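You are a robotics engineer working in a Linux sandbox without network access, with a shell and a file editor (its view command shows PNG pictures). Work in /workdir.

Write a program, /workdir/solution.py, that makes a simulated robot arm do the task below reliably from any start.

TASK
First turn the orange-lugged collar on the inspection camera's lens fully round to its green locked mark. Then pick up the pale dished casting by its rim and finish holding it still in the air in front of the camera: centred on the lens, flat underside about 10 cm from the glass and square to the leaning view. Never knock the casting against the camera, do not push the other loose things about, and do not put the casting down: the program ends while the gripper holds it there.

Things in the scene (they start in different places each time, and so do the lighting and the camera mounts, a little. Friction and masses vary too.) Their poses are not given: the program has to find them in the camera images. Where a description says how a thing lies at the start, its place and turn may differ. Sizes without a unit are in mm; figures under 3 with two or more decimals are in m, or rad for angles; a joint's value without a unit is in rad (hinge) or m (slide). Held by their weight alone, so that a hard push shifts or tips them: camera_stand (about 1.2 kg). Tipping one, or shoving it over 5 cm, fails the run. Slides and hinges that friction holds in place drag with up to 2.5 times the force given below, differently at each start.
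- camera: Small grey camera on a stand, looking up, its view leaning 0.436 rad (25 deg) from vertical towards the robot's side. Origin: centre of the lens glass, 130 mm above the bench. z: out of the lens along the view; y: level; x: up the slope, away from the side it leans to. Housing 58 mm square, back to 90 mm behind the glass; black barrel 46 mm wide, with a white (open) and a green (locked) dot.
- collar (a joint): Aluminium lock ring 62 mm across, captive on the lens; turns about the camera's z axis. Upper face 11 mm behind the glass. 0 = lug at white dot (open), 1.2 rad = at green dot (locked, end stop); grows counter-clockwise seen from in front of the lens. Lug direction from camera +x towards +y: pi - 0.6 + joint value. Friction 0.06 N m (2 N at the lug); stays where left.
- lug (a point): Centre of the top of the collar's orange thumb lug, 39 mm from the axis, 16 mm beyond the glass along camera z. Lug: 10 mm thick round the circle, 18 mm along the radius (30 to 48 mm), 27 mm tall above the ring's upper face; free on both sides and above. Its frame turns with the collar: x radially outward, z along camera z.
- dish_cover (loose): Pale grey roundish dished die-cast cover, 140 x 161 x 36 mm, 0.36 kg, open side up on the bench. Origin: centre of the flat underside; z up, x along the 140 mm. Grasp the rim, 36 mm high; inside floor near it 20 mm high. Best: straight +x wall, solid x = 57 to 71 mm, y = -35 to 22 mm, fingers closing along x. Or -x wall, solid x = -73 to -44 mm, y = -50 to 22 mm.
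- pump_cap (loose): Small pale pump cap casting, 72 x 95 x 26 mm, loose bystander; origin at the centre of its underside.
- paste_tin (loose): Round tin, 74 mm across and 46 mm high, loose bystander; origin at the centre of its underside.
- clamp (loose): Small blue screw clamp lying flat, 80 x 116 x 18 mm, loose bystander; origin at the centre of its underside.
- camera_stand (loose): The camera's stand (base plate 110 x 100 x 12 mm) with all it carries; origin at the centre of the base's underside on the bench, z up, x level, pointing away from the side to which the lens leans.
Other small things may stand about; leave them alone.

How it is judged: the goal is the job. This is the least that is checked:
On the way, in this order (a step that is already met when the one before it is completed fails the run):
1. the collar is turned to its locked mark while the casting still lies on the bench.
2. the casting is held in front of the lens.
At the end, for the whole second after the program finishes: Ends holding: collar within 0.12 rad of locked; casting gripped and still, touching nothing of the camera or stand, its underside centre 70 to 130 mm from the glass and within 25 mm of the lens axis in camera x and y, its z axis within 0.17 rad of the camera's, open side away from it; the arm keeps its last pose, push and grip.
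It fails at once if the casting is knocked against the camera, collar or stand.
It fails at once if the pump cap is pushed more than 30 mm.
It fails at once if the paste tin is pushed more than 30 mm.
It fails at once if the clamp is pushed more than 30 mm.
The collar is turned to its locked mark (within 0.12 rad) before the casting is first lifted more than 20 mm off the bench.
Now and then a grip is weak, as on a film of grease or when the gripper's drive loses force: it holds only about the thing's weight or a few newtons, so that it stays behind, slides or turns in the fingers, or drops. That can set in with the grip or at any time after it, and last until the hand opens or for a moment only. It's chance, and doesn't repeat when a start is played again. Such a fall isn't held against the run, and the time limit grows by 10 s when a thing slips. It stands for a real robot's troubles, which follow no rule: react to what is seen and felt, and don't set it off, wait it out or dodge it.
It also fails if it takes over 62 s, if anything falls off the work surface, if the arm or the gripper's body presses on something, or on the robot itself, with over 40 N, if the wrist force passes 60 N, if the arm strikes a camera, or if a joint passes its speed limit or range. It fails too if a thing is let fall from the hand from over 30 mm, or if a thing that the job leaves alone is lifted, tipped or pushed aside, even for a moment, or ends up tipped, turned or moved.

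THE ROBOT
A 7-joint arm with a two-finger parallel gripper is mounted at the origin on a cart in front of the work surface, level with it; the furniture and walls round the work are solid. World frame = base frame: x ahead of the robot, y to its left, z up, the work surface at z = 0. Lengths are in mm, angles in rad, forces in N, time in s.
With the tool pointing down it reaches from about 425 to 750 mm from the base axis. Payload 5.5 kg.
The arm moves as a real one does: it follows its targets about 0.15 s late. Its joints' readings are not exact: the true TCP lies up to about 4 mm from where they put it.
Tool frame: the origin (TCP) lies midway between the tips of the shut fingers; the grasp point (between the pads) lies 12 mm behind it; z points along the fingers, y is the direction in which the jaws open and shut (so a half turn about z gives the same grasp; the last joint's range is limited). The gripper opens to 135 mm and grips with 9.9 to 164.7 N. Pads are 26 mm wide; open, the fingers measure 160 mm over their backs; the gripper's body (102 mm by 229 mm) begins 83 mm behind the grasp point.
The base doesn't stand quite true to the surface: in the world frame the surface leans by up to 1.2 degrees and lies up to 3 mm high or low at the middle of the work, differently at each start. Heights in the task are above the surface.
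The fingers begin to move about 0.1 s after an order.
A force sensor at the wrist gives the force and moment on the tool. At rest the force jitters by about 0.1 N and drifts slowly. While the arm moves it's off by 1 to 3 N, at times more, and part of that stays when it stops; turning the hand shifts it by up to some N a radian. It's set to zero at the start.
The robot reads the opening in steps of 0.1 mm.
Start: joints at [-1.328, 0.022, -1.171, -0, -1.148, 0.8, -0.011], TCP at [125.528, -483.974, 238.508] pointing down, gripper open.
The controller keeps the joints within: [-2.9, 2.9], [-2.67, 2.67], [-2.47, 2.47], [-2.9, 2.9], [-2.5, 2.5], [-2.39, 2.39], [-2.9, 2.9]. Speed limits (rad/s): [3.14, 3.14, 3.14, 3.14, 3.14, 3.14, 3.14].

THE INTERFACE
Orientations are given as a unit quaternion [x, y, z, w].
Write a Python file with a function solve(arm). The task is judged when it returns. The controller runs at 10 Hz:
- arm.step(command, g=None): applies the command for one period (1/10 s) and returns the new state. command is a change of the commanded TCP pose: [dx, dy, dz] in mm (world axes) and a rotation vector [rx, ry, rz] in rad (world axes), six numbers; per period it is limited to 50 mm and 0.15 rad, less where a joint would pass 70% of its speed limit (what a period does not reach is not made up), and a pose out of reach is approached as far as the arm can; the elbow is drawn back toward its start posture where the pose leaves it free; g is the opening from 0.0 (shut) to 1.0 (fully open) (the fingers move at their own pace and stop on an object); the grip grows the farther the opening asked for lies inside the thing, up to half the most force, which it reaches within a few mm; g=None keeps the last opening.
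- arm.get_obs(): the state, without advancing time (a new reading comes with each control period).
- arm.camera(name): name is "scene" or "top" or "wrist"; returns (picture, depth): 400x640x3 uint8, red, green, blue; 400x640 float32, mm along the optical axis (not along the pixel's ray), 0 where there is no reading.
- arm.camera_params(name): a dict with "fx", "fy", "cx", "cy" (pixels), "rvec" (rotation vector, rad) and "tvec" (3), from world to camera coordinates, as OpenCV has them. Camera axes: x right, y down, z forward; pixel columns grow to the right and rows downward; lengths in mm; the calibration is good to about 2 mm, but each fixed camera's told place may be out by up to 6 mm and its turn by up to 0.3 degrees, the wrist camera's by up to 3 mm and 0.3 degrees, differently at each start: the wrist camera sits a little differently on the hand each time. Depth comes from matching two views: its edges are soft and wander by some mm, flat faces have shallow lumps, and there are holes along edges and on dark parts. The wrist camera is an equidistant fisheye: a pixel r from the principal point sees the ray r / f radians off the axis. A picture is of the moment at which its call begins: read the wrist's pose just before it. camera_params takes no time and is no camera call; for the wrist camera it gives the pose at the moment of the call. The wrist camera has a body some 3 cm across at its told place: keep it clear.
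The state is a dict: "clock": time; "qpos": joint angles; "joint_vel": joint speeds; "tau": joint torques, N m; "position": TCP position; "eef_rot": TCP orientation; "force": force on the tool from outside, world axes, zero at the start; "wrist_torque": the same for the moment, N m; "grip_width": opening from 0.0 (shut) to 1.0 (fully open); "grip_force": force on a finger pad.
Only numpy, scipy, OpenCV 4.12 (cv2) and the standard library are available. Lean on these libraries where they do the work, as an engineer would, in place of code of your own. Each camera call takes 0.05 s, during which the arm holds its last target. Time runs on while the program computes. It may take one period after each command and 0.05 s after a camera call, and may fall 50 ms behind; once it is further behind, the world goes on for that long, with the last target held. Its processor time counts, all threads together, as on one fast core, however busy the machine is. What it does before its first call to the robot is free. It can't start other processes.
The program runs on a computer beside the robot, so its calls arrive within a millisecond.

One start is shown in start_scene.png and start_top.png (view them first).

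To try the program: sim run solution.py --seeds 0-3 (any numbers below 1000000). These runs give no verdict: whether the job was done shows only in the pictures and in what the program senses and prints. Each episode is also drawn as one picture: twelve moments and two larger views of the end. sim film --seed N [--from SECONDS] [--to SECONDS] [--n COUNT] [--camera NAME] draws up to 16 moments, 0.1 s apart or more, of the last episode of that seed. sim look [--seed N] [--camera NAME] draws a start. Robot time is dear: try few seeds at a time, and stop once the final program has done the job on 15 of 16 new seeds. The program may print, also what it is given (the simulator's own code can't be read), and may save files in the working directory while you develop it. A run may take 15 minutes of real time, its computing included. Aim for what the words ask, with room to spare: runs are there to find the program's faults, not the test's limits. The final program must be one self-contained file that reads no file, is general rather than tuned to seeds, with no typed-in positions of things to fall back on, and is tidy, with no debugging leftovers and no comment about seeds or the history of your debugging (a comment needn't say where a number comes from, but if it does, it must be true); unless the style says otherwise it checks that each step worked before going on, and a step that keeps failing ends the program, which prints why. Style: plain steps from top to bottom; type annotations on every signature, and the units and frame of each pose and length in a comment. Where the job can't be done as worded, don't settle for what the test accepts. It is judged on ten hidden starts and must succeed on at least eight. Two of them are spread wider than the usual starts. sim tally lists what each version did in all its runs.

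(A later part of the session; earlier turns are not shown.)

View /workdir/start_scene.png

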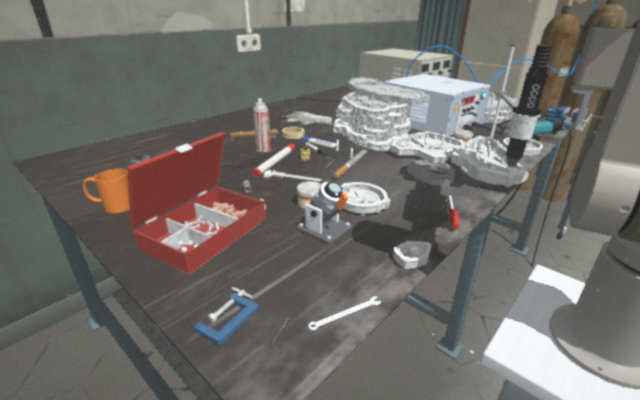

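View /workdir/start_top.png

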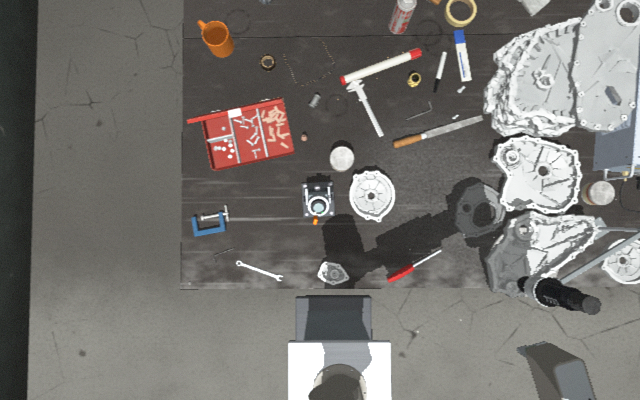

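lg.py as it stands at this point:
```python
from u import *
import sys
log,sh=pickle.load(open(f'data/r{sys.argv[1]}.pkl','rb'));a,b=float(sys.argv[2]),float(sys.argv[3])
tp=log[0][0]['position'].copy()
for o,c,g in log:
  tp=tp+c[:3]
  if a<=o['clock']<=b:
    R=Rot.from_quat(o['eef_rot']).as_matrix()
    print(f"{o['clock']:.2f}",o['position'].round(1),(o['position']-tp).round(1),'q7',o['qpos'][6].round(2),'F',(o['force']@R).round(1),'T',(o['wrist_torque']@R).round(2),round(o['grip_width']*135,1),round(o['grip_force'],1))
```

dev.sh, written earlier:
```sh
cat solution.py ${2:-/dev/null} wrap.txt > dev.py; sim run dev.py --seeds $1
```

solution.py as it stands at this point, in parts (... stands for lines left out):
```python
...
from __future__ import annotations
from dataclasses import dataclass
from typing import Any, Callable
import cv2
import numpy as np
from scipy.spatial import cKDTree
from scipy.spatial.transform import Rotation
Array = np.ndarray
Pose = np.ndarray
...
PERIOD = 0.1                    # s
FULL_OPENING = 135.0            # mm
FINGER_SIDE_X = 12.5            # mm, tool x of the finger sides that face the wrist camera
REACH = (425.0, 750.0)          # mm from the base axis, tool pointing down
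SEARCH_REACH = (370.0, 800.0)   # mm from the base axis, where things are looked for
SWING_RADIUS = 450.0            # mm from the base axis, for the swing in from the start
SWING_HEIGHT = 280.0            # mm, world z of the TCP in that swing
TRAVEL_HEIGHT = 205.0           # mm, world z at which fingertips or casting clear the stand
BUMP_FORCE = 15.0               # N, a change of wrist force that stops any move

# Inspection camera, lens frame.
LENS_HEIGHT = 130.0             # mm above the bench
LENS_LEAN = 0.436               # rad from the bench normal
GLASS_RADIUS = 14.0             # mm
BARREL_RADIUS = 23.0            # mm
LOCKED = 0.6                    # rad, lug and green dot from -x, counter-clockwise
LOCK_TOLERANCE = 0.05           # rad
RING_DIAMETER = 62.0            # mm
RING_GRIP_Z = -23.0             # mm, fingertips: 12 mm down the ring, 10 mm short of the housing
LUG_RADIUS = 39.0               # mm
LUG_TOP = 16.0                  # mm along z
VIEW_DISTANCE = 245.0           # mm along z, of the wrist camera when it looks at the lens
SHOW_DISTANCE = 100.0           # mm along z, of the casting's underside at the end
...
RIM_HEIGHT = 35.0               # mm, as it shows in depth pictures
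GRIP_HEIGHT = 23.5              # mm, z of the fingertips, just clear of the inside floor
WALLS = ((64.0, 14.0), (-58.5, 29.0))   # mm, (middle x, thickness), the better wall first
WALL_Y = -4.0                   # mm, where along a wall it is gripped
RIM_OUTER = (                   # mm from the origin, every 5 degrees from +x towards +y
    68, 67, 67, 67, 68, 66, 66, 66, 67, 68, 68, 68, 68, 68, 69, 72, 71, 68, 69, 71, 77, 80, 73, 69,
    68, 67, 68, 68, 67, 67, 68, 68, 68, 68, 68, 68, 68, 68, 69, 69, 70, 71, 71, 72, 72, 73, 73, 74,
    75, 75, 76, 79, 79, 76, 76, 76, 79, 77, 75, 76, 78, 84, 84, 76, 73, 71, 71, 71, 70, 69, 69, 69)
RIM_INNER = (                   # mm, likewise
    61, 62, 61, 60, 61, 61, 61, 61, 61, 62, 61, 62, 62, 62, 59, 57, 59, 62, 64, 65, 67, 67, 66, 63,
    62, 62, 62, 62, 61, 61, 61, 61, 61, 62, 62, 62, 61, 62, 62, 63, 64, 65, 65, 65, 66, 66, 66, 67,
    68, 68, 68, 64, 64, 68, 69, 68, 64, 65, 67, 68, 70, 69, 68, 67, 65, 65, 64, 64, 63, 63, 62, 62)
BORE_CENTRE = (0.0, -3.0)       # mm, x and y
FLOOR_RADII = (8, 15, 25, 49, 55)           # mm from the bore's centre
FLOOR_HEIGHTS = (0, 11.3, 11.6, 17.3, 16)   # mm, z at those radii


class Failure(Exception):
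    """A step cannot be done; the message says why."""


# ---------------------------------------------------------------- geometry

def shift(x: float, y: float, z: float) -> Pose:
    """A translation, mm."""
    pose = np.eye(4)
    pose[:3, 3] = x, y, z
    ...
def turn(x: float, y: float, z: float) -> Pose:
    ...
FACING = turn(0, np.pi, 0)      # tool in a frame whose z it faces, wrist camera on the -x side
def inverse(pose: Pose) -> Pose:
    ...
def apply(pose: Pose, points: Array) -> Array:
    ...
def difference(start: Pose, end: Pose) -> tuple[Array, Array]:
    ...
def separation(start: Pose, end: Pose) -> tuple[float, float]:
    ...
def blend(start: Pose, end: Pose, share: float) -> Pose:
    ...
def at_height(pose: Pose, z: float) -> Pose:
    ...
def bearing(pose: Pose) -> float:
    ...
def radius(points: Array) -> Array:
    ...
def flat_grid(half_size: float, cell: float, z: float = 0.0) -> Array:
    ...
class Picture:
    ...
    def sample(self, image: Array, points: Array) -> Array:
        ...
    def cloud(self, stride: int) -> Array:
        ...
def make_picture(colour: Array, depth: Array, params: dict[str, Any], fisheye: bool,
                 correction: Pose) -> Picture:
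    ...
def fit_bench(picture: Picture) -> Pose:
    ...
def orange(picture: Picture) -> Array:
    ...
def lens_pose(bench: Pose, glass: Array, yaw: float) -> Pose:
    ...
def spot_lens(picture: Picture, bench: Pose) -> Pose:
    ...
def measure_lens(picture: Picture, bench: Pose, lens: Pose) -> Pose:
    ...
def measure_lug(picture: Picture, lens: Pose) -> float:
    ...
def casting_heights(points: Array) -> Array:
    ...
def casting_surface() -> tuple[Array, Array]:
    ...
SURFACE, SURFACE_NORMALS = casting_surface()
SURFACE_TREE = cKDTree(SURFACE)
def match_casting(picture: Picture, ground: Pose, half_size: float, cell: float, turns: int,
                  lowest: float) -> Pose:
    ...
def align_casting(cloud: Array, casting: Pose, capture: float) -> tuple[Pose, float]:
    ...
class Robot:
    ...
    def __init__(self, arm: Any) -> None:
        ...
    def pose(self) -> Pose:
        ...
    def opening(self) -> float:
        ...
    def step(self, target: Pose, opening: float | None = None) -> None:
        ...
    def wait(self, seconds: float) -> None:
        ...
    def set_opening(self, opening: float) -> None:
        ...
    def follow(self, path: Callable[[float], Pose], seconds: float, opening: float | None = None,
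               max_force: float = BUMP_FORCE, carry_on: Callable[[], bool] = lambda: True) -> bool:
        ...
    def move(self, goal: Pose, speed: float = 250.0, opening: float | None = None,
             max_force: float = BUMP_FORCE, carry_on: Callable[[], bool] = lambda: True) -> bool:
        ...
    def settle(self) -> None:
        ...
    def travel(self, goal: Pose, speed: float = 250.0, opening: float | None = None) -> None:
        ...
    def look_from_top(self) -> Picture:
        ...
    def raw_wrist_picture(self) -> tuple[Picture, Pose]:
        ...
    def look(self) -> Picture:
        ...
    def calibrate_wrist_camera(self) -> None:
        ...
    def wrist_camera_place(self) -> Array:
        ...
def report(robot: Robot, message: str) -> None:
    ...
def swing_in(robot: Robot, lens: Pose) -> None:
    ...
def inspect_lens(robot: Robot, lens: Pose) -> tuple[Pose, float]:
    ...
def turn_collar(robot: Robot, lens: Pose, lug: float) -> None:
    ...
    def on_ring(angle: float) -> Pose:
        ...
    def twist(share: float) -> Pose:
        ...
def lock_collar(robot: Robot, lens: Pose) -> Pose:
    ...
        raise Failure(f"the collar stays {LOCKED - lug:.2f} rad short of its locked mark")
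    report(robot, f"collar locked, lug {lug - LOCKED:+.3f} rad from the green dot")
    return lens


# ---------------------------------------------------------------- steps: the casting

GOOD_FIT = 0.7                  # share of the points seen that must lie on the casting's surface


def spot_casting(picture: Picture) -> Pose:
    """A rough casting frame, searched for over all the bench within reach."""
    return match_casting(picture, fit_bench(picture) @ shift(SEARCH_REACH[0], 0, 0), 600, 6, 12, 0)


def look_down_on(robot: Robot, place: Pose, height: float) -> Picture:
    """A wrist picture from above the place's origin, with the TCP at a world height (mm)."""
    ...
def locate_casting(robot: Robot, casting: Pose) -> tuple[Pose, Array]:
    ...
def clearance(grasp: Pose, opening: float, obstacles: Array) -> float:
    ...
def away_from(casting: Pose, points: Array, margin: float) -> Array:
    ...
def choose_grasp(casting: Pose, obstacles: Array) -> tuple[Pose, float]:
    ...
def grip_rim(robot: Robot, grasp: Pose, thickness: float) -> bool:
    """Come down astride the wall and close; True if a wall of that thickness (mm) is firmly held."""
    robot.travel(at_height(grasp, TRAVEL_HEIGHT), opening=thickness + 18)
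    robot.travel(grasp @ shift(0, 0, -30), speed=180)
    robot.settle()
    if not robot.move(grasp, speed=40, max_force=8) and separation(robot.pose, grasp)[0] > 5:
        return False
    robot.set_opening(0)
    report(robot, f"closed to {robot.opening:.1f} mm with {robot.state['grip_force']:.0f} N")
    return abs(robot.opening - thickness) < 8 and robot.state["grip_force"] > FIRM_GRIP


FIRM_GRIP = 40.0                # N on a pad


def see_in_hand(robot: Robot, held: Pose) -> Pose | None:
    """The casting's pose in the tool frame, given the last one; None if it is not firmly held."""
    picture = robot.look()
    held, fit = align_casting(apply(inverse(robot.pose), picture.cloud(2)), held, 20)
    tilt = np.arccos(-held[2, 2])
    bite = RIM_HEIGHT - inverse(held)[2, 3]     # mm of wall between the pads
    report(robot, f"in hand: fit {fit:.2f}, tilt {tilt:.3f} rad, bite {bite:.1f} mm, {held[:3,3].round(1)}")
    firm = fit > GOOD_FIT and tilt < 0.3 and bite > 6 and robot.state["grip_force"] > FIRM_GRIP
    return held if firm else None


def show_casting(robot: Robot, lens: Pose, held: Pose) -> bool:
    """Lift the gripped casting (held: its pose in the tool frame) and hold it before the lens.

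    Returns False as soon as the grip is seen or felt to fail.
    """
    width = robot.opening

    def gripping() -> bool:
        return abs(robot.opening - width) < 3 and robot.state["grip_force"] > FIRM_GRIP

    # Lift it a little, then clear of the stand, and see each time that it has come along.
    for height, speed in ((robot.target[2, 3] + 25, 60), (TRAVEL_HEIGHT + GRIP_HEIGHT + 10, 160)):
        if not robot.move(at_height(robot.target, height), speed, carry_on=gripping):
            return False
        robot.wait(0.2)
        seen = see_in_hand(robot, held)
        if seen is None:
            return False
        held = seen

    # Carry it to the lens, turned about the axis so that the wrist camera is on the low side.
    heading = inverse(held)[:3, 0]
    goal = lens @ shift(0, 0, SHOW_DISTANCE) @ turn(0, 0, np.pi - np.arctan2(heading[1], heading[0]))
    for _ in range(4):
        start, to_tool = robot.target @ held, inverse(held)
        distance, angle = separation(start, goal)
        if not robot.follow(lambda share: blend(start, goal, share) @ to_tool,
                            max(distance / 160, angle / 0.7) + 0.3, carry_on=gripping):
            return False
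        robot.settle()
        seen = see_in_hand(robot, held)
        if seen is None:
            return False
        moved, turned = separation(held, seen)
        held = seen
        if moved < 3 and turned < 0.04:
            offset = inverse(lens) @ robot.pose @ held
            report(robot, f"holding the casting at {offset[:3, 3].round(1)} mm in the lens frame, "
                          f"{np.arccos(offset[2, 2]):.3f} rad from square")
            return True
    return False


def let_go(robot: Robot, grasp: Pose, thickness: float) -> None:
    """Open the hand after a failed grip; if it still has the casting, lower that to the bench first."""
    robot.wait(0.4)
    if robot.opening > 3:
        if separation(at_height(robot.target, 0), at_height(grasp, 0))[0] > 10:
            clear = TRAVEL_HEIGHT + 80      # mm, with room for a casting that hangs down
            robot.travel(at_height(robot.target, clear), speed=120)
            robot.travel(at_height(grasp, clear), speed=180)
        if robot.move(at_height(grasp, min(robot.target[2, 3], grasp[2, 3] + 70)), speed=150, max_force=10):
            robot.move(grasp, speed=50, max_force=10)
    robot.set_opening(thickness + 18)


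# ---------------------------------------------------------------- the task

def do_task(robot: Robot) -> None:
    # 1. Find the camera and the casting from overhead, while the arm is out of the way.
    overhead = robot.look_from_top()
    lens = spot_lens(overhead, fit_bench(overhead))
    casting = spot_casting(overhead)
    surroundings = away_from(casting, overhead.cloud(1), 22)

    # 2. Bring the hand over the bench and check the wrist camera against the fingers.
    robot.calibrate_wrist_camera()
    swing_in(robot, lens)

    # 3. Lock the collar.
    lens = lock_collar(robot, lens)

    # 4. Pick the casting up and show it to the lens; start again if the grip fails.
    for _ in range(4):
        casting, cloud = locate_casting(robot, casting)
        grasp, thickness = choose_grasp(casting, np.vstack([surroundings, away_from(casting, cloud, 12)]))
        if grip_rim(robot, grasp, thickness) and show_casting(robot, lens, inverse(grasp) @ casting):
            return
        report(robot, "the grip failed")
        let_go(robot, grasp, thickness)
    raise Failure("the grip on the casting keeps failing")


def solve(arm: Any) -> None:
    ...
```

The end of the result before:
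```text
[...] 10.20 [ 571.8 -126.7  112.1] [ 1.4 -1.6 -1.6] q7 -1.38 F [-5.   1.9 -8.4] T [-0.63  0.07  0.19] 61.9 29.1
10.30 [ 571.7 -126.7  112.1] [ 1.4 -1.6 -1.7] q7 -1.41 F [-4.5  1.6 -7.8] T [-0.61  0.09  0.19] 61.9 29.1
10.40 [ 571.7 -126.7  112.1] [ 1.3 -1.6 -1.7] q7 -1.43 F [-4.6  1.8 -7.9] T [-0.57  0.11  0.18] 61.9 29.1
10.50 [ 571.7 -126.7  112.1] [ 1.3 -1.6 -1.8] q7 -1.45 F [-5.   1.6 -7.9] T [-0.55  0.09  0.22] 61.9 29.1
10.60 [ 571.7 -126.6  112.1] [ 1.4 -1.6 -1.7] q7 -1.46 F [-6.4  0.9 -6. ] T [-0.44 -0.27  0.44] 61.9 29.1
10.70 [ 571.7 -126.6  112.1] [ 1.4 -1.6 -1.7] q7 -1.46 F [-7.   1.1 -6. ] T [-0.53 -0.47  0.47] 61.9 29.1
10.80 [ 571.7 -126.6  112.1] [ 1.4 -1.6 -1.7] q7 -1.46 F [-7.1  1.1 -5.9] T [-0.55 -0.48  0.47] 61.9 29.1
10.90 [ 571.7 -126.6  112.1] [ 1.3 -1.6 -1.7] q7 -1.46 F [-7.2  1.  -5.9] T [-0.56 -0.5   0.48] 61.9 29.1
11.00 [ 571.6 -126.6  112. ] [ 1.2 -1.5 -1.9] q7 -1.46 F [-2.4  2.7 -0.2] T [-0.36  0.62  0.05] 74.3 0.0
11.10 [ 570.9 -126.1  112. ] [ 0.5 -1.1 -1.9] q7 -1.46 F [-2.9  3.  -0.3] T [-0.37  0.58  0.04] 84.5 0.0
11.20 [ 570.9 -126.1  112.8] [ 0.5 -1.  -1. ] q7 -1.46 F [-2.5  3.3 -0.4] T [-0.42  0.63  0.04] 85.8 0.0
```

```bash
cd /workdir; python lg.py 87156 19.9 22; echo 'WALLS=WALLS[1:]' > x.txt; sh dev.sh 3-4 x.txt
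```

View /workdir/pics/film_17_0.png

```text
19.92 [515.4 -91.1  29.3] [-0.  -0.6  2.2] q7 1.08 F [ 0.3  0.3 -0.2] T [-0.03  0.04 -0.01] 32.0 0.0
20.02 [515.4 -91.1  28. ] [-0.  -0.6  1. ] q7 1.08 F [0.2 0.5 0.3] T [-0.04  0.03 -0.  ] 32.0 0.0
20.12 [515.5 -91.1  27.7] [ 0.  -0.6  0.7] q7 1.08 F [0.3 0.4 0. ] T [-0.03  0.01 -0.  ] 19.5 0.0
20.22 [515.7 -91.2  27.6] [ 0.2 -0.6  0.6] q7 1.08 F [-0.1  0.8  1.3] T [-0.09  0.03 -0.01] 13.7 82.3
20.32 [515.7 -91.2  27.7] [ 0.2 -0.6  0.6] q7 1.08 F [0.1 0.3 1.2] T [ 0.   -0.   -0.02] 13.7 82.3
20.42 [515.6 -91.2  27.6] [ 0.2 -0.6 -0.7] q7 1.08 F [0.1 0.3 1.2] T [0.01 0.01 0.  ] 13.7 82.3
20.52 [515.7 -91.1  27.6] [ 0.2 -0.6 -4.1] q7 1.08 F [ 0.2  0.6 -0.1] T [-0.06  0.04 -0.02] 14.0 29.6
20.62 [515.7 -91.2  27.6] [ 0.2 -0.6 -4.1] q7 1.08 F [0.1 0.5 0. ] T [-0.03  0.04 -0.02] 14.0 26.8
20.72 [515.7 -91.2  27.7] [ 0.2 -0.6 -4.1] q7 1.08 F [ 0.   0.5 -0.1] T [-0.02  0.01 -0.01] 14.0 26.8
20.82 [515. -91.  28.] [-0.5 -0.5 -3.7] q7 1.08 F [-0.1  0.5  1.7] T [-0.1  -0.01 -0.  ] 14.0 26.8
20.92 [515.  -91.   28.9] [-0.5 -0.5 -2.9] q7 1.08 F [0.3 0.  2.1] T [ 0.06  0.1  -0.  ] 14.0 26.8
21.02 [515.2 -91.1  29.5] [-0.3 -0.5 -2.3] q7 1.08 F [ 0.4 -0.2  2.1] T [ 0.14  0.07 -0.03] 14.0 26.8
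21.12 [515.4 -91.1  30. ] [-0.1 -0.6 -1.7] q7 1.08 F [0.4 0.1 3.3] T [ 0.11  0.03 -0.02] 13.7 82.4
21.22 [515.1 -91.1  30.9] [-0.4 -0.5 -0.9] q7 1.08 F [ 0.2 -0.1  3.6] T [0.26 0.03 0.  ] 13.7 82.4
21.32 [515.2 -91.1  31.4] [-0.2 -0.6  0.9] q7 1.08 F [0.1 0.1 3.4] T [0.23 0.01 0.01] 13.7 82.4
21.42 [515.3 -91.1  31.5] [-0.2 -0.5  3.3] q7 1.08 F [0.2 0.  3.7] T [0.24 0.03 0.03] 13.7 82.4
21.52 [515.2 -91.1  31.5] [-0.2 -0.5  4.4] q7 1.08 F [0.2 0.  3.7] T [ 0.24  0.02 -0.01] 13.7 82.4
21.62 [515.2 -91.1  31.5] [-0.2 -0.6  4.5] q7 1.08 F [0.2 0.1 3.7] T [0.24 0.   0.01] 13.7 82.4
21.72 [515.3 -91.1  31.5] [-0.2 -0.6  4.5] q7 1.08 F [ 0.1  0.3 -0.6] T [-0.06  0.01 -0.  ] 25.8 0.0
21.82 [514.6 -91.   30.6] [-0.9 -0.4  3.5] q7 1.08 F [ 0.4 -0.1 -0.4] T [-0.01  0.03 -0.02] 31.2 0.0
21.92 [515.5 -91.1  29.8] [ 0.1 -0.6  2.8] q7 1.08 F [ 0.   0.3 -0.5] T [-0.05  0.   -0.01] 32.0 0.0
seed 3: ran (27.28 s, 0.13 s of it while the program computed)
  peaks (forces smoothed over 0.04 s; joint_speed as a share of its limit): {'wrist_N': 15.61, 'joint_speed': 0.38}
  printed:
          mount [ 0.07 -0.59  0.  ]
          lens [ 558.5 -218.   127.9] [-0.447 -0.027  0.894]
          lens [ 558.4 -218.4  128. ] [-0.446 -0.022  0.895]
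      4.5 s  turning the collar by 0.75 rad
          lens [ 559.4 -218.7  128. ] [-0.446 -0.023  0.895]
     12.1 s  collar locked, lug +0.003 rad from the green dot
          room 100.0 [524. 192.  22.] 558
     19.0 s  closed to 27.7 mm with 82 N
     19.9 s  in hand: fit 0.89, tilt 0.009 rad, bite 11.5 mm, [ 3.7 60.  23.9]
     21.6 s  in hand: fit 0.90, tilt 0.009 rad, bite 11.6 mm, [ 3.6 59.8 23.9]
     25.3 s  in hand: fit 0.90, tilt 0.009 rad, bite 11.6 mm, [ 3.6 59.7 23.9]
     25.3 s  holding the casting at [ 1.000e-01 -6.000e-01  1.004e+02] mm in the lens frame, 0.001 rad from square
          file 83289
seed 4: ran (27.45 s, 0.1 s of it while the program computed)
  peaks (forces smoothed over 0.04 s; joint_speed as a share of its limit): {'wrist_N': 8.92, 'joint_speed': 0.35}
  printed:
          mount [ 0.34 -0.74  0.  ]
          lens [516.7 198.8 133.6] [-0.401  0.118  0.908]
          lens [516.7 198.4 133.4] [-0.399  0.126  0.908]
      6.0 s  turning the collar by 0.78 rad
          lens [518.1 198.8 133.6] [-0.401  0.119  0.908]
     13.6 s  collar locked, lug +0.005 rad from the green dot
          room 88.6 [632. -53.  26.] 634
     20.3 s  closed to 27.7 mm with 82 N
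     21.2 s  in hand: fit 0.88, tilt 0.009 rad, bite 9.9 mm, [ -1.7 -59.6  25.2]
     22.9 s  in hand: fit 0.89, tilt 0.006 rad, bite 9.8 mm, [ -1.8 -59.5  25.2]
     25.5 s  in hand: fit 0.90, tilt 0.008 rad, bite 10.0 mm, [ -1.6 -59.6  25.1]
     25.5 s  holding the casting at [  0.2  -0.5 100.5] mm in the lens frame, 0.000 rad from square
          file 87156
seed 3 drawn, picture: /workdir/pics/film_19_3.png
seed 4 drawn, picture: /workdir/pics/film_19_4.png
2 run
```

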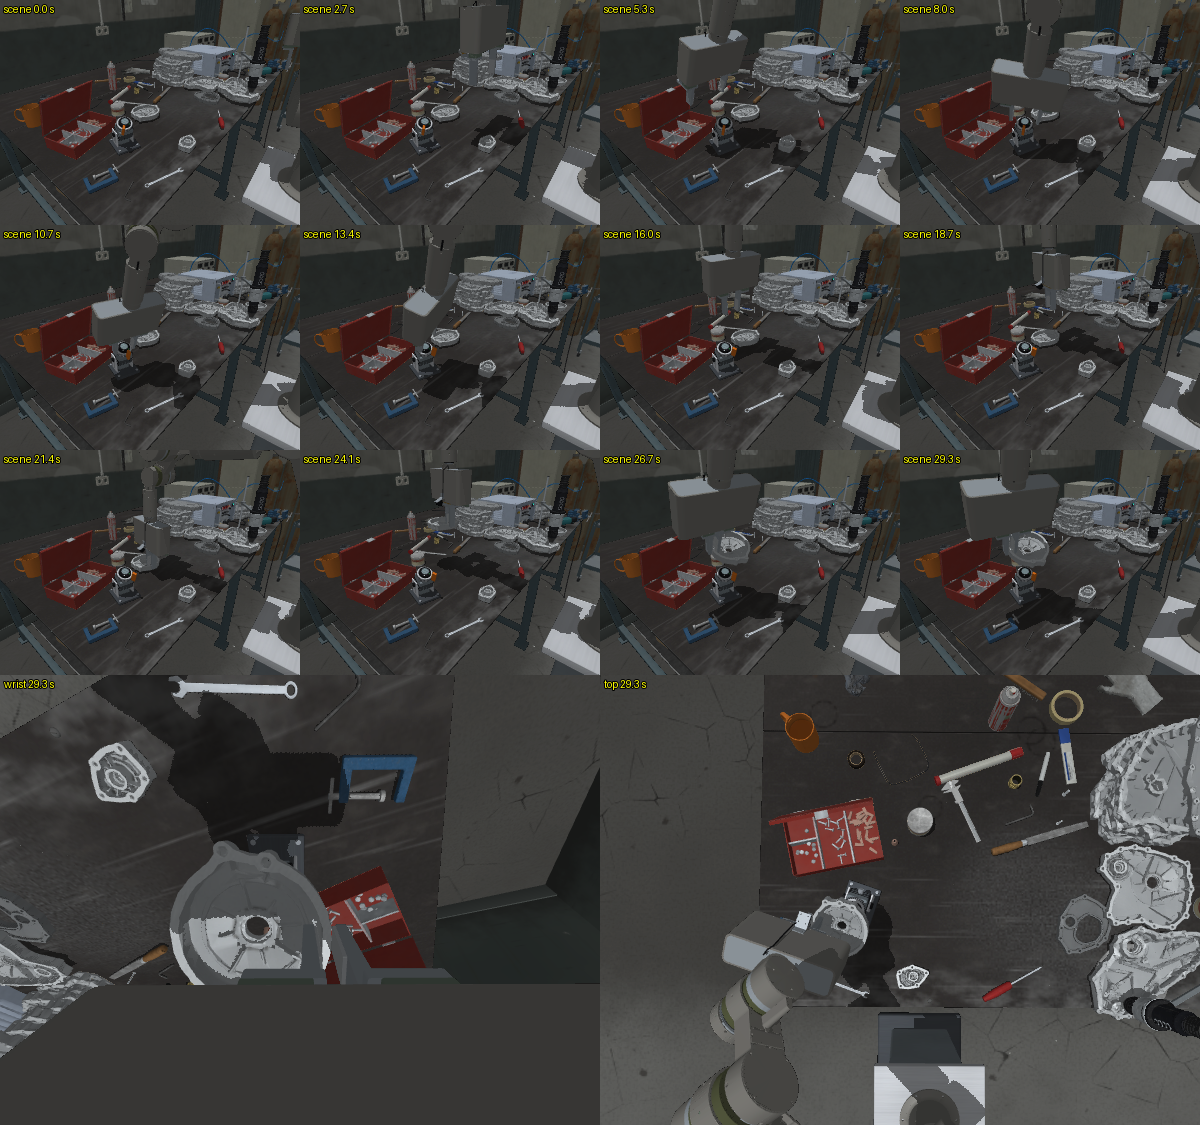

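```bash
cd /workdir; python - <<'E'
s=open('solution.py').read()
a=s.index("FIRM_GRIP = 40.0");b=s.index("# ---------------------------------------------------------------- the task")
s=s[:a]+'''def see_in_hand(robot: Robot, held: Pose) -> Pose | None:
    """The casting's pose in the tool frame, given the last one; None if it is not firmly held."""
    picture = robot.look()
    held, fit = align_casting(apply(inverse(robot.pose), picture.cloud(2)), held, 20)
    tilt = np.arccos(-held[2, 2])
    bite = RIM_HEIGHT - inverse(held)[2, 3]     # mm of wall between the pads
    firm = fit > GOOD_FIT and tilt < 0.5 and bite > 6 and robot.state["grip_force"] > FIRM_GRIP
    return held if firm else None


def carry(robot: Robot, held: Pose, goal: Pose, speed: float, max_slip: float) -> Pose | None:
    """Bring the casting (held: its pose in the tool frame) to a goal at a mean speed (mm/s).

    Stops to look if the grip is felt to change, and corrects if the casting has shifted by over
    max_slip (mm). Returns its pose in the tool frame at the goal, or None if the grip has failed.
    """
    for _ in range(4):
        width, start, to_tool = robot.opening, robot.target @ held, inverse(held)
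        distance, angle = separation(start, goal)
        arrived = robot.follow(
            lambda share: blend(start, goal, share) @ to_tool, max(distance / speed, angle / 0.7) + 0.3,
            carry_on=lambda: abs(robot.opening - width) < 2 and robot.state["grip_force"] > FIRM_GRIP)
        robot.settle()
        seen = see_in_hand(robot, held)
        if seen is None:
            return None
        moved, turned = separation(held, seen)
        held = seen
        if arrived and moved < max_slip and turned < max_slip / 50:
            return held
    return None


def show_casting(robot: Robot, lens: Pose, casting: Pose) -> bool:
    """Lift the gripped casting from where it lies and hold it before the lens; False if the grip fails."""
    held = carry(robot, inverse(robot.target) @ casting, shift(0, 0, 25) @ casting, 70, 8)
    if held is None:
        return False
    held = carry(robot, held, at_height(casting, TRAVEL_HEIGHT + 10), 170, 4)
    if held is None:
        return False
    heading = inverse(held)[:3, 0]          # the tool's x in the casting frame; it is to point down the slope
    goal = lens @ shift(0, 0, SHOW_DISTANCE) @ turn(0, 0, np.pi - np.arctan2(heading[1], heading[0]))
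    held = carry(robot, held, goal, 170, 1.5)
    if held is None:
        return False
    shown = inverse(lens) @ robot.pose @ held
    report(robot, "holding the casting at ({:.1f}, {:.1f}, {:.1f}) mm in the lens frame, {:.3f} rad from square"
           .format(*shown[:3, 3], np.arccos(shown[2, 2])))
    return True


def let_go(robot: Robot, grasp: Pose, thickness: float) -> None:
    """Open the hand after a failed grip; if it still has the casting, lower that to its old place first."""
    def holding() -> bool:
        return robot.opening > 3

    if holding() and radius(robot.target[:3, 3] - grasp[:3, 3]) > 15:
        clear = TRAVEL_HEIGHT + 70          # mm, with room for a casting that hangs down
        for waypoint in (at_height(robot.target, clear), at_height(grasp, clear)):
            if not robot.move(waypoint, 170, carry_on=holding) and holding():
                raise Failure("the casting met something on its way back")
            if not holding():
                break
    for height, speed, max_force in ((70, 170, 12), (12, 60, 12), (0, 10, 6)):  # mm above the grasp, mm/s, N
        waypoint = shift(0, 0, height) @ grasp
        if holding() and robot.target[2, 3] > waypoint[2, 3] + 1:
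            if not robot.move(waypoint, speed, max_force=max_force, carry_on=holding):
                break
    robot.set_opening(thickness + 18)


'''+s[b:]
s=s.replace("GOOD_FIT = 0.7                  # share of the points seen that must lie on the casting's surface\n\n\n","")
s=s.replace("\n\n\nclass Failure","\nGOOD_FIT = 0.7                  # share of the points seen on it that must match this shape\n\n\nclass Failure")
s=s.replace("BUMP_FORCE = 15.0 ","FIRM_GRIP = 40.0                # N on a pad\nBUMP_FORCE = 15.0 ")
s=s.replace("show_casting(robot, lens, inverse(grasp) @ casting)","show_casting(robot, lens, casting)")
s=s.replace('''    report(robot, f"closed to {robot.opening:.1f} mm with {robot.state['grip_force']:.0f} N")\n''','')
open('solution.py','w').write(s)
E
cat >> wrap.txt <<'E'
_al=align_casting
def align_casting(c,g,cap):
    p,f=_al(c,g,cap);print('      icp',cap,p[:3,3].round(1),p[:3,2].round(3),round(f,2));return p,f
_gr=grip_rim
def grip_rim(r,*a):
    ok=_gr(r,*a);print('      grip',round(r.state['clock'],1),round(r.opening,1),round(r.state['grip_force']));return ok
E
cat > inj.txt <<'E'
_step0=Robot.step;_carry0=carry;_S={'n':0,'k':0}
def carry(*a):
    _S['n']+=1;return _carry0(*a)
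def _step(s,t,o=None):
    if _S['n']==PHASE:
        _S['k']+=1
        if _S['k']==AT: o=WIDTH;print('      inject',s.state['clock'])
        if _S['k']==AT+LEN: o=0
    _step0(s,t,o)
Robot.step=_step
E
(echo "PHASE,AT,LEN,WIDTH=3,24,3,17"; cat inj.txt) > x.txt; sh dev.sh 4-5 x.txt; (echo "PHASE,AT,LEN,WIDTH=3,13,6,13.9"; cat inj.txt) > x.txt; sh dev.sh 3 x.txt
```

```text
seed 4: ran (39.92 s, 0.07 s of it while the program computed)
  peaks (forces smoothed over 0.04 s; joint_speed as a share of its limit): {'wrist_N': 8.97, 'joint_speed': 0.37}
  printed:
          mount [ 0.33 -1.07  0.  ]
          lens [516.7 199.1 133.6] [-0.4    0.12   0.908]
          lens [517.1 199.  133.6] [-0.399  0.125  0.908]
      6.0 s  turning the collar by 0.77 rad
          lens [518.4 199.8 133.5] [-0.4    0.125  0.908]
     13.6 s  collar locked, lug +0.004 rad from the green dot
          icp 8 [577.5 -75.    3.1] [0.006 0.005 1.   ] 0.91
          room 65.4 [515. -91.  27.] 523
          room 87.3 [632. -53.  26.] 634
          grip 20.3 13.7 82
          icp 20 [-4.7 66.  24.4] [-0.006  0.007 -1.   ] 0.88
          icp 20 [-4.4 65.4 24.5] [-0.006  0.008 -1.   ] 0.91
          inject 25.6667
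          icp 20 [20.2 58.3 60.4] [-0.009  0.059 -0.998] 0.75
     25.9 s  the grip failed
          icp 8 [ 537.5 -115.     3.4] [0.004 0.005 1.   ] 0.0
          icp 8 [ 542.9 -427.     4.1] [ 0.015 -0.035  0.999] 0.32
          icp 8 [ 540.  -427.5    4.7] [ 0.024 -0.003  1.   ] 0.34
     38.0 s  stopped: the casting is not found lying open side up
          file 87156
seed 5: ran (39.13 s, 0.07 s of it while the program computed)
  peaks (forces smoothed over 0.04 s; joint_speed as a share of its limit): {'wrist_N': 8.91, 'joint_speed': 0.36}
  printed:
          mount [ 1.85 -0.51  0.  ]
          lens [ 582.2 -230.3  125.8] [-0.422  0.047  0.905]
          lens [ 582.6 -230.3  126. ] [-0.422  0.051  0.905]
      4.7 s  turning the collar by 1.07 rad
          lens [ 585.4 -229.2  126.1] [-0.422  0.054  0.905]
     13.1 s  collar locked, lug +0.007 rad from the green dot
          icp 8 [648.5  87.7   0.7] [-0.007 -0.019  1.   ] 0.92
          room 97.0 [584.  86.  24.] 590
          room 20.8 [706.  96.  25.] 713
          grip 20.4 13.6 82
          icp 20 [  6.3 -63.9  24.6] [-0.008 -0.003 -1.   ] 0.9
     20.9 s  the grip failed
          icp 8 [6.508e+02 8.780e+01 6.000e-01] [-0.008 -0.018  1.   ] 0.91
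          room 100.0 [587.  84.  24.] 593
          room 20.6 [708.  98.  25.] 715
          grip 30.6 13.6 82
          icp 20 [  5.2 -64.   24.9] [-0.006 -0.008 -1.   ] 0.92
          icp 20 [  5.3 -63.9  24.9] [-0.006 -0.009 -1.   ] 0.93
          icp 20 [  5.5 -64.   24.7] [-0.007 -0.006 -1.   ] 0.93
     37.2 s  holding the casting at (0.0, 0.0, 100.5) mm in the lens frame, 0.002 rad from square
          file 85300
seed 4 drawn, picture: /workdir/pics/film_21_4.png
seed 5 drawn, picture: /workdir/pics/film_21_5.png
2 run
seed 3: ran (45.48 s, 0.13 s of it while the program computed)
  peaks (forces smoothed over 0.04 s; joint_speed as a share of its limit): {'wrist_N': 14.84, 'joint_speed': 0.39}
  printed:
          mount [-0.14 -0.63  0.  ]
          lens [ 558.1 -218.   127.7] [-0.447 -0.028  0.894]
          lens [ 558.  -218.4  127.9] [-0.446 -0.025  0.895]
      4.5 s  turning the collar by 0.76 rad
          lens [ 559.4 -219.1  128. ] [-0.446 -0.023  0.895]
     12.1 s  collar locked, lug +0.009 rad from the green dot
          icp 8 [538.3 249.2  -1.1] [-0.03  -0.009  1.   ] 0.89
          room 98.6 [560. 309.  24.] 640
          room 100.0 [524. 192.  21.] 558
          grip 19.1 13.6 82
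          icp 20 [  8.6 -65.6  24.8] [-0.012 -0.002 -1.   ] 0.93
          icp 20 [  8.5 -65.5  24.8] [-0.011 -0.002 -1.   ] 0.93
          inject 23.4333
          icp 20 [  9.5 -63.7  27.9] [-0.009 -0.047 -0.999] 0.93
     24.0 s  the grip failed
          icp 8 [536.5 252.8  -1.2] [-0.029 -0.009  1.   ] 0.89
          room 100.0 [558. 313.  23.] 640
          room 100.0 [523. 195.  21.] 558
          grip 36.9 13.6 82
          icp 20 [  6.6 -65.2  24.6] [-0.011 -0.002 -1.   ] 0.91
          icp 20 [  6.6 -65.2  24.7] [-0.01  -0.003 -1.   ] 0.92
          icp 20 [  6.7 -65.1  24.5] [-0.01  -0.002 -1.   ] 0.93
     43.5 s  holding the casting at (-0.3, -0.4, 100.8) mm in the lens frame, 0.001 rad from square
          file 83289
seed 3 drawn, picture: /workdir/pics/film_22_3.png
1 run
```

View /workdir/pics/film_21_4.png

```bash
cd /workdir; python lg.py 85300 20.2 22; echo; python lg.py 83289 23.3 30 | awk 'NR<12||NR%3==0'; sim film --seed 4 --from 25.6 --to 27.2 --n 16
```

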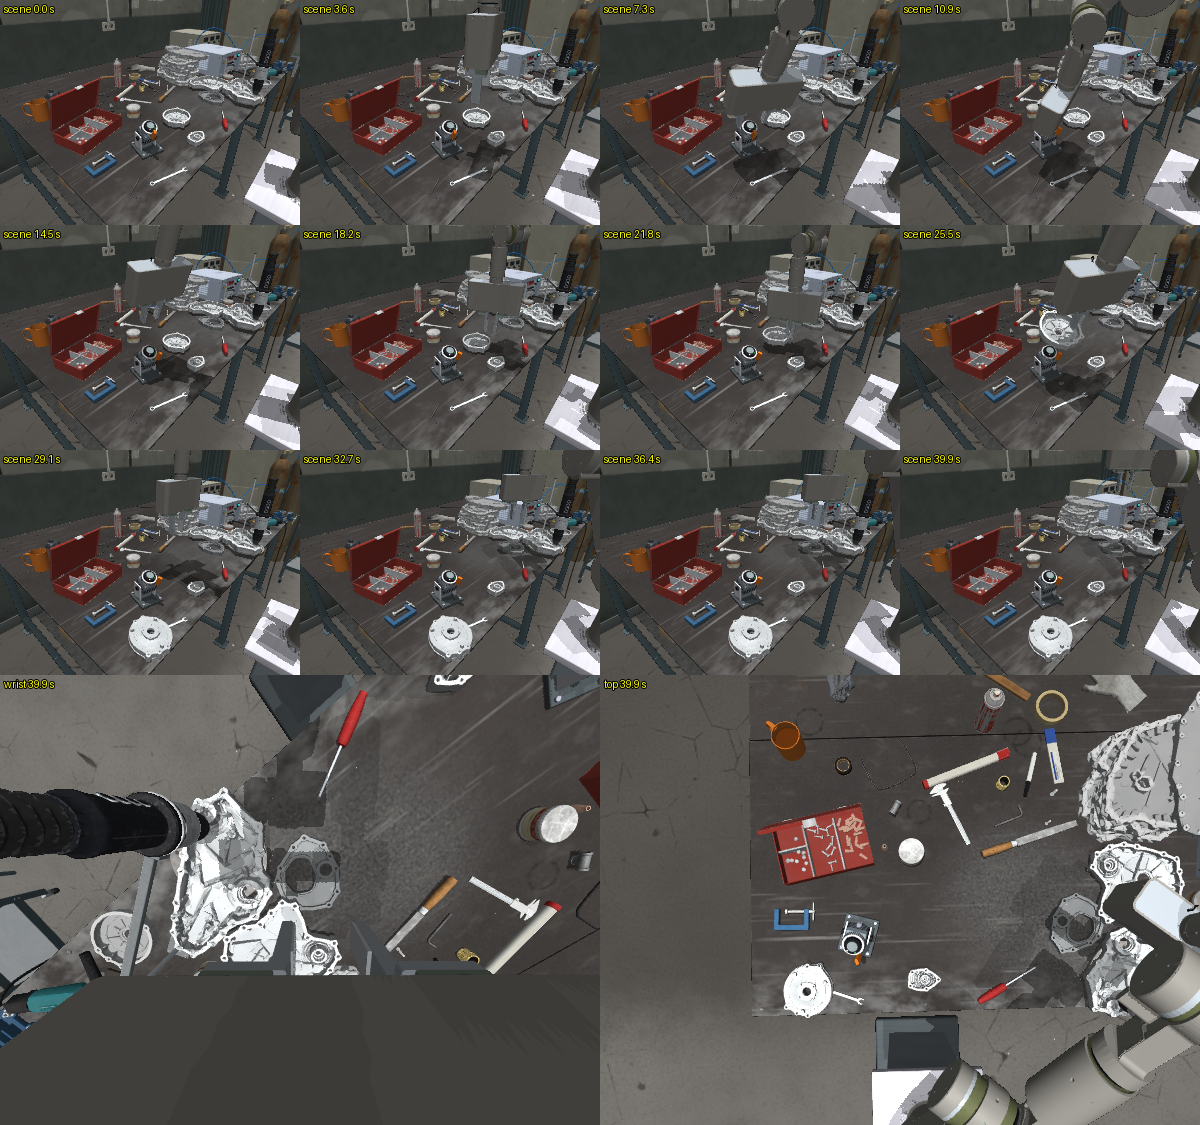

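```text
20.27 [584.6  85.2  24.2] [ 0.3 -0.6  0.6] q7 -1.54 F [ 2.6 -0.6 -0.9] T [0.   0.19 0.12] 13.6 82.3
20.38 [584.5  85.2  24.2] [ 0.3 -0.6  0.6] q7 -1.54 F [ 3.2 -0.5  0.5] T [-0.02  0.34  0.13] 13.6 82.3
20.48 [584.6  85.2  24.2] [ 0.3 -0.6 -0.6] q7 -1.54 F [ 2.4 -0.7 -0. ] T [0.06 0.1  0.04] 14.1 12.7
20.57 [584.6  85.2  24.2] [ 0.4 -0.6 -0.6] q7 -1.54 F [ 2.5 -0.9  0.1] T [0.08 0.12 0.06] 14.1 10.2
20.68 [584.6  85.2  24.2] [ 0.3 -0.6 -0.6] q7 -1.54 F [ 2.5 -0.8  0.1] T [0.09 0.12 0.05] 14.1 10.1
20.77 [584.6  85.2  24.3] [ 0.4 -0.6 -0.6] q7 -1.54 F [ 2.5 -0.8 -0.1] T [0.09 0.12 0.08] 14.1 10.1
20.88 [584.6  85.2  24.3] [ 0.4 -0.6 -0.6] q7 -1.54 F [ 2.5 -0.8  0.1] T [0.1  0.13 0.05] 14.1 10.1
21.02 [584.6  85.2  24.2] [ 0.4 -0.6 -0.5] q7 -1.54 F [ 2.5 -0.7 -0.1] T [0.1  0.14 0.04] 14.1 10.1
21.12 [584.6  85.2  24.2] [ 0.3 -0.6 -0. ] q7 -1.54 F [ 2.6 -0.8 -0.1] T [0.09 0.13 0.05] 14.1 10.1
21.23 [584.6  85.2  24.2] [ 0.4 -0.6  0.4] q7 -1.54 F [ 2.5 -0.9 -0. ] T [0.09 0.13 0.06] 14.1 10.1
21.32 [584.6  85.2  24.2] [ 0.4 -0.6  0.6] q7 -1.54 F [ 2.5 -0.9 -0. ] T [0.1  0.12 0.06] 14.1 10.1
21.43 [584.5  85.4  24.2] [ 0.3 -0.5  0.6] q7 -1.54 F [ 3.7 -0.7 -0.4] T [0.03 0.38 0.11] 14.1 10.1
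21.52 [584.5  85.7  24.2] [ 0.3 -0.2  0.6] q7 -1.54 F [ 3.  -0.7 -0.1] T [0.05 0.26 0.12] 26.1 0.0
21.62 [584.5  85.8  24.2] [ 0.2 -0.   0.6] q7 -1.54 F [ 2.9 -0.7 -0.1] T [0.04 0.25 0.12] 31.3 0.0
21.73 [584.5  85.8  24.2] [ 0.2 -0.   0.6] q7 -1.54 F [ 3.  -0.6 -0.1] T [0.03 0.23 0.11] 32.0 0.0
21.82 [584.1  85.8  24.2] [-0.2 -0.   0.5] q7 -1.54 F [ 2.9 -0.8 -0.1] T [0.01 0.25 0.11] 32.0 0.0
21.93 [583.8  85.8  24.1] [-0.4 -0.1 -3.9] q7 -1.54 F [ 2.9 -0.9 -0.1] T [0.07 0.25 0.11] 32.0 0.0

23.33 [552.1 207.7 243.7] [ 3.2 27.5  0.4] q7 0.6 F [ 0.2 -0.6  3.6] T [-0.2   0.36  0.03] 13.6 82.2
23.43 [549.8 187.6 244. ] [ 3.4 29.   0.5] q7 0.56 F [0.7 0.3 3.8] T [-0.19  0.39  0.03] 13.6 82.2
23.53 [547.3 166.4 244.3] [ 3.6 30.2  0.5] q7 0.52 F [1.  0.1 3.7] T [-0.19  0.44  0.04] 13.6 82.2
23.63 [544.7 144.2 244.6] [ 3.8 31.1  0.6] q7 0.47 F [ 0.2 -0.   2.4] T [-0.08  0.37 -0.06] 14.1 15.6
23.73 [542.1 122.8 245. ] [1.2 9.7 1. ] q7 0.42 F [ 1.4 -3.4  3.2] T [0.31 0.53 0.05] 14.2 13.5
23.83 [541.1 114.1 245.1] [0.2 1.  1.2] q7 0.4 F [ 1.5 -1.   3. ] T [0.05 0.57 0.05] 14.2 13.4
23.93 [541.3 112.2 244.9] [ 0.4 -0.9  0.9] q7 0.4 F [ 1.3 -0.3  3.2] T [-0.12  0.59  0.04] 14.2 13.7
24.03 [541.3 111.7 244.7] [ 0.4 -1.4  0.7] q7 0.39 F [ 1.5 -0.1  3.4] T [-0.15  0.58  0.04] 14.2 13.8
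24.18 [541.2 111.4 244.6] [ 0.3 -1.6 -3.9] q7 0.39 F [ 1.6 -0.1  3.4] T [-0.14  0.56  0.03] 14.2 13.8
24.28 [541.6 111.4 245.7] [  0.7  -1.7 -13.7] q7 0.39 F [ 3.  -0.4  6.1] T [-0.1   0.84  0.07] 13.6 82.4
24.38 [542.4 111.7 256.7] [  1.5  -1.4 -13.7] q7 0.39 F [1.6 0.3 4.1] T [-0.14  0.6   0.06] 13.6 82.4
24.48 [542.2 111.7 268.9] [ 1.2 -1.4 -6.1] q7 0.39 F [ 1.4 -0.5  2. ] T [-0.12  0.54  0.04] 13.6 82.4
24.78 [540.5 118.  275.2] [ -2.6 -16.5   0.2] q7 0.41 F [ 1.2 -1.4  3.5] T [-0.01  0.5   0.03] 13.6 82.4
25.08 [545.1 160.4 275.3] [ -3.4 -28.8   0.3] q7 0.51 F [ 1.7 -0.5  4. ] T [-0.1   0.45  0.04] 13.6 82.4
25.38 [551.9 222.3 275.5] [ -2.9 -31.2   0.5] q7 0.64 F [0.6 0.1 3.4] T [-0.18  0.28  0.02] 13.6 82.4
25.68 [557.6 279.1 275.2] [ -1.8 -20.2   0.2] q7 0.74 F [ 0.6 -0.2  3.2] T [-0.29  0.13 -0.01] 13.6 82.4
25.98 [560.1 305.9 274.9] [-0.2 -3.   2.5] q7 0.79 F [0.5 0.3 4.1] T [-0.28  0.07  0.01] 13.6 82.4
26.28 [561.4 308.5 254.7] [ 1.1 -0.4 18.9] q7 0.8 F [0.2 0.5 3.5] T [-0.25  0.    0.01] 13.6 82.4
26.58 [562.1 308.8 201.4] [ 1.8 -0.1 28. ] q7 0.8 F [ 0.9 -0.4  3. ] T [-0.19  0.04  0.  ] 13.6 82.4
26.88 [559.7 307.4 138.3] [-0.6 -1.5 21.9] q7 0.8 F [ 0.2 -0.2  4.3] T [-0.21  0.03 -0.01] 13.6 82.4
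27.18 [559.8 308.4 100.3] [-0.5 -0.5  6.7] q7 0.8 F [ 0.7 -0.8  5.2] T [-0.2   0.02 -0.02] 13.6 82.4
27.48 [560.5 308.7  91.9] [ 0.1 -0.2  6.7] q7 0.8 F [ 0.8 -0.2  3.6] T [-0.17  0.04 -0.01] 13.6 82.4
27.78 [561.3 309.2  77.8] [ 0.9  0.2 13.2] q7 0.8 F [ 0.8 -0.8  3.3] T [-0.19  0.03 -0.02] 13.6 82.4
28.08 [560.4 308.7  53.6] [ 0.1 -0.2  9.5] q7 0.8 F [ 0.5 -0.3  4.1] T [-0.18  0.06  0.  ] 13.6 82.4
28.38 [560.1 309.   38.5] [-0.2  0.1  2.8] q7 0.8 F [ 0.6 -0.1  4. ] T [-0.19  0.06 -0.  ] 13.6 82.4
28.68 [560.2 309.1  35.8] [-0.2  0.2  1.5] q7 0.8 F [0.6 0.1 3.6] T [-0.19  0.07  0.01] 13.6 82.4
28.98 [560.  309.   33.1] [-0.4  0.1  2.2] q7 0.8 F [ 0.6 -0.4  3.7] T [-0.18  0.07  0.01] 13.6 82.4
29.28 [560.2 309.1  29.4] [-0.2  0.2  2.3] q7 0.8 F [0.9 0.1 2.2] T [-0.08  0.09  0.  ] 13.6 82.2
29.58 [560.4 309.2  26.3] [0.1 0.3 2.1] q7 0.8 F [ 0.1  1.4 -2.8] T [0.24 0.2  0.01] 13.6 82.1
29.88 [560.4 309.2  25.6] [-0.  -0.  -0.6] q7 0.8 F [0.2 0.3 0.2] T [0.02 0.06 0.01] 25.7 0.0
picture: /workdir/pics/part_1_4.png
```

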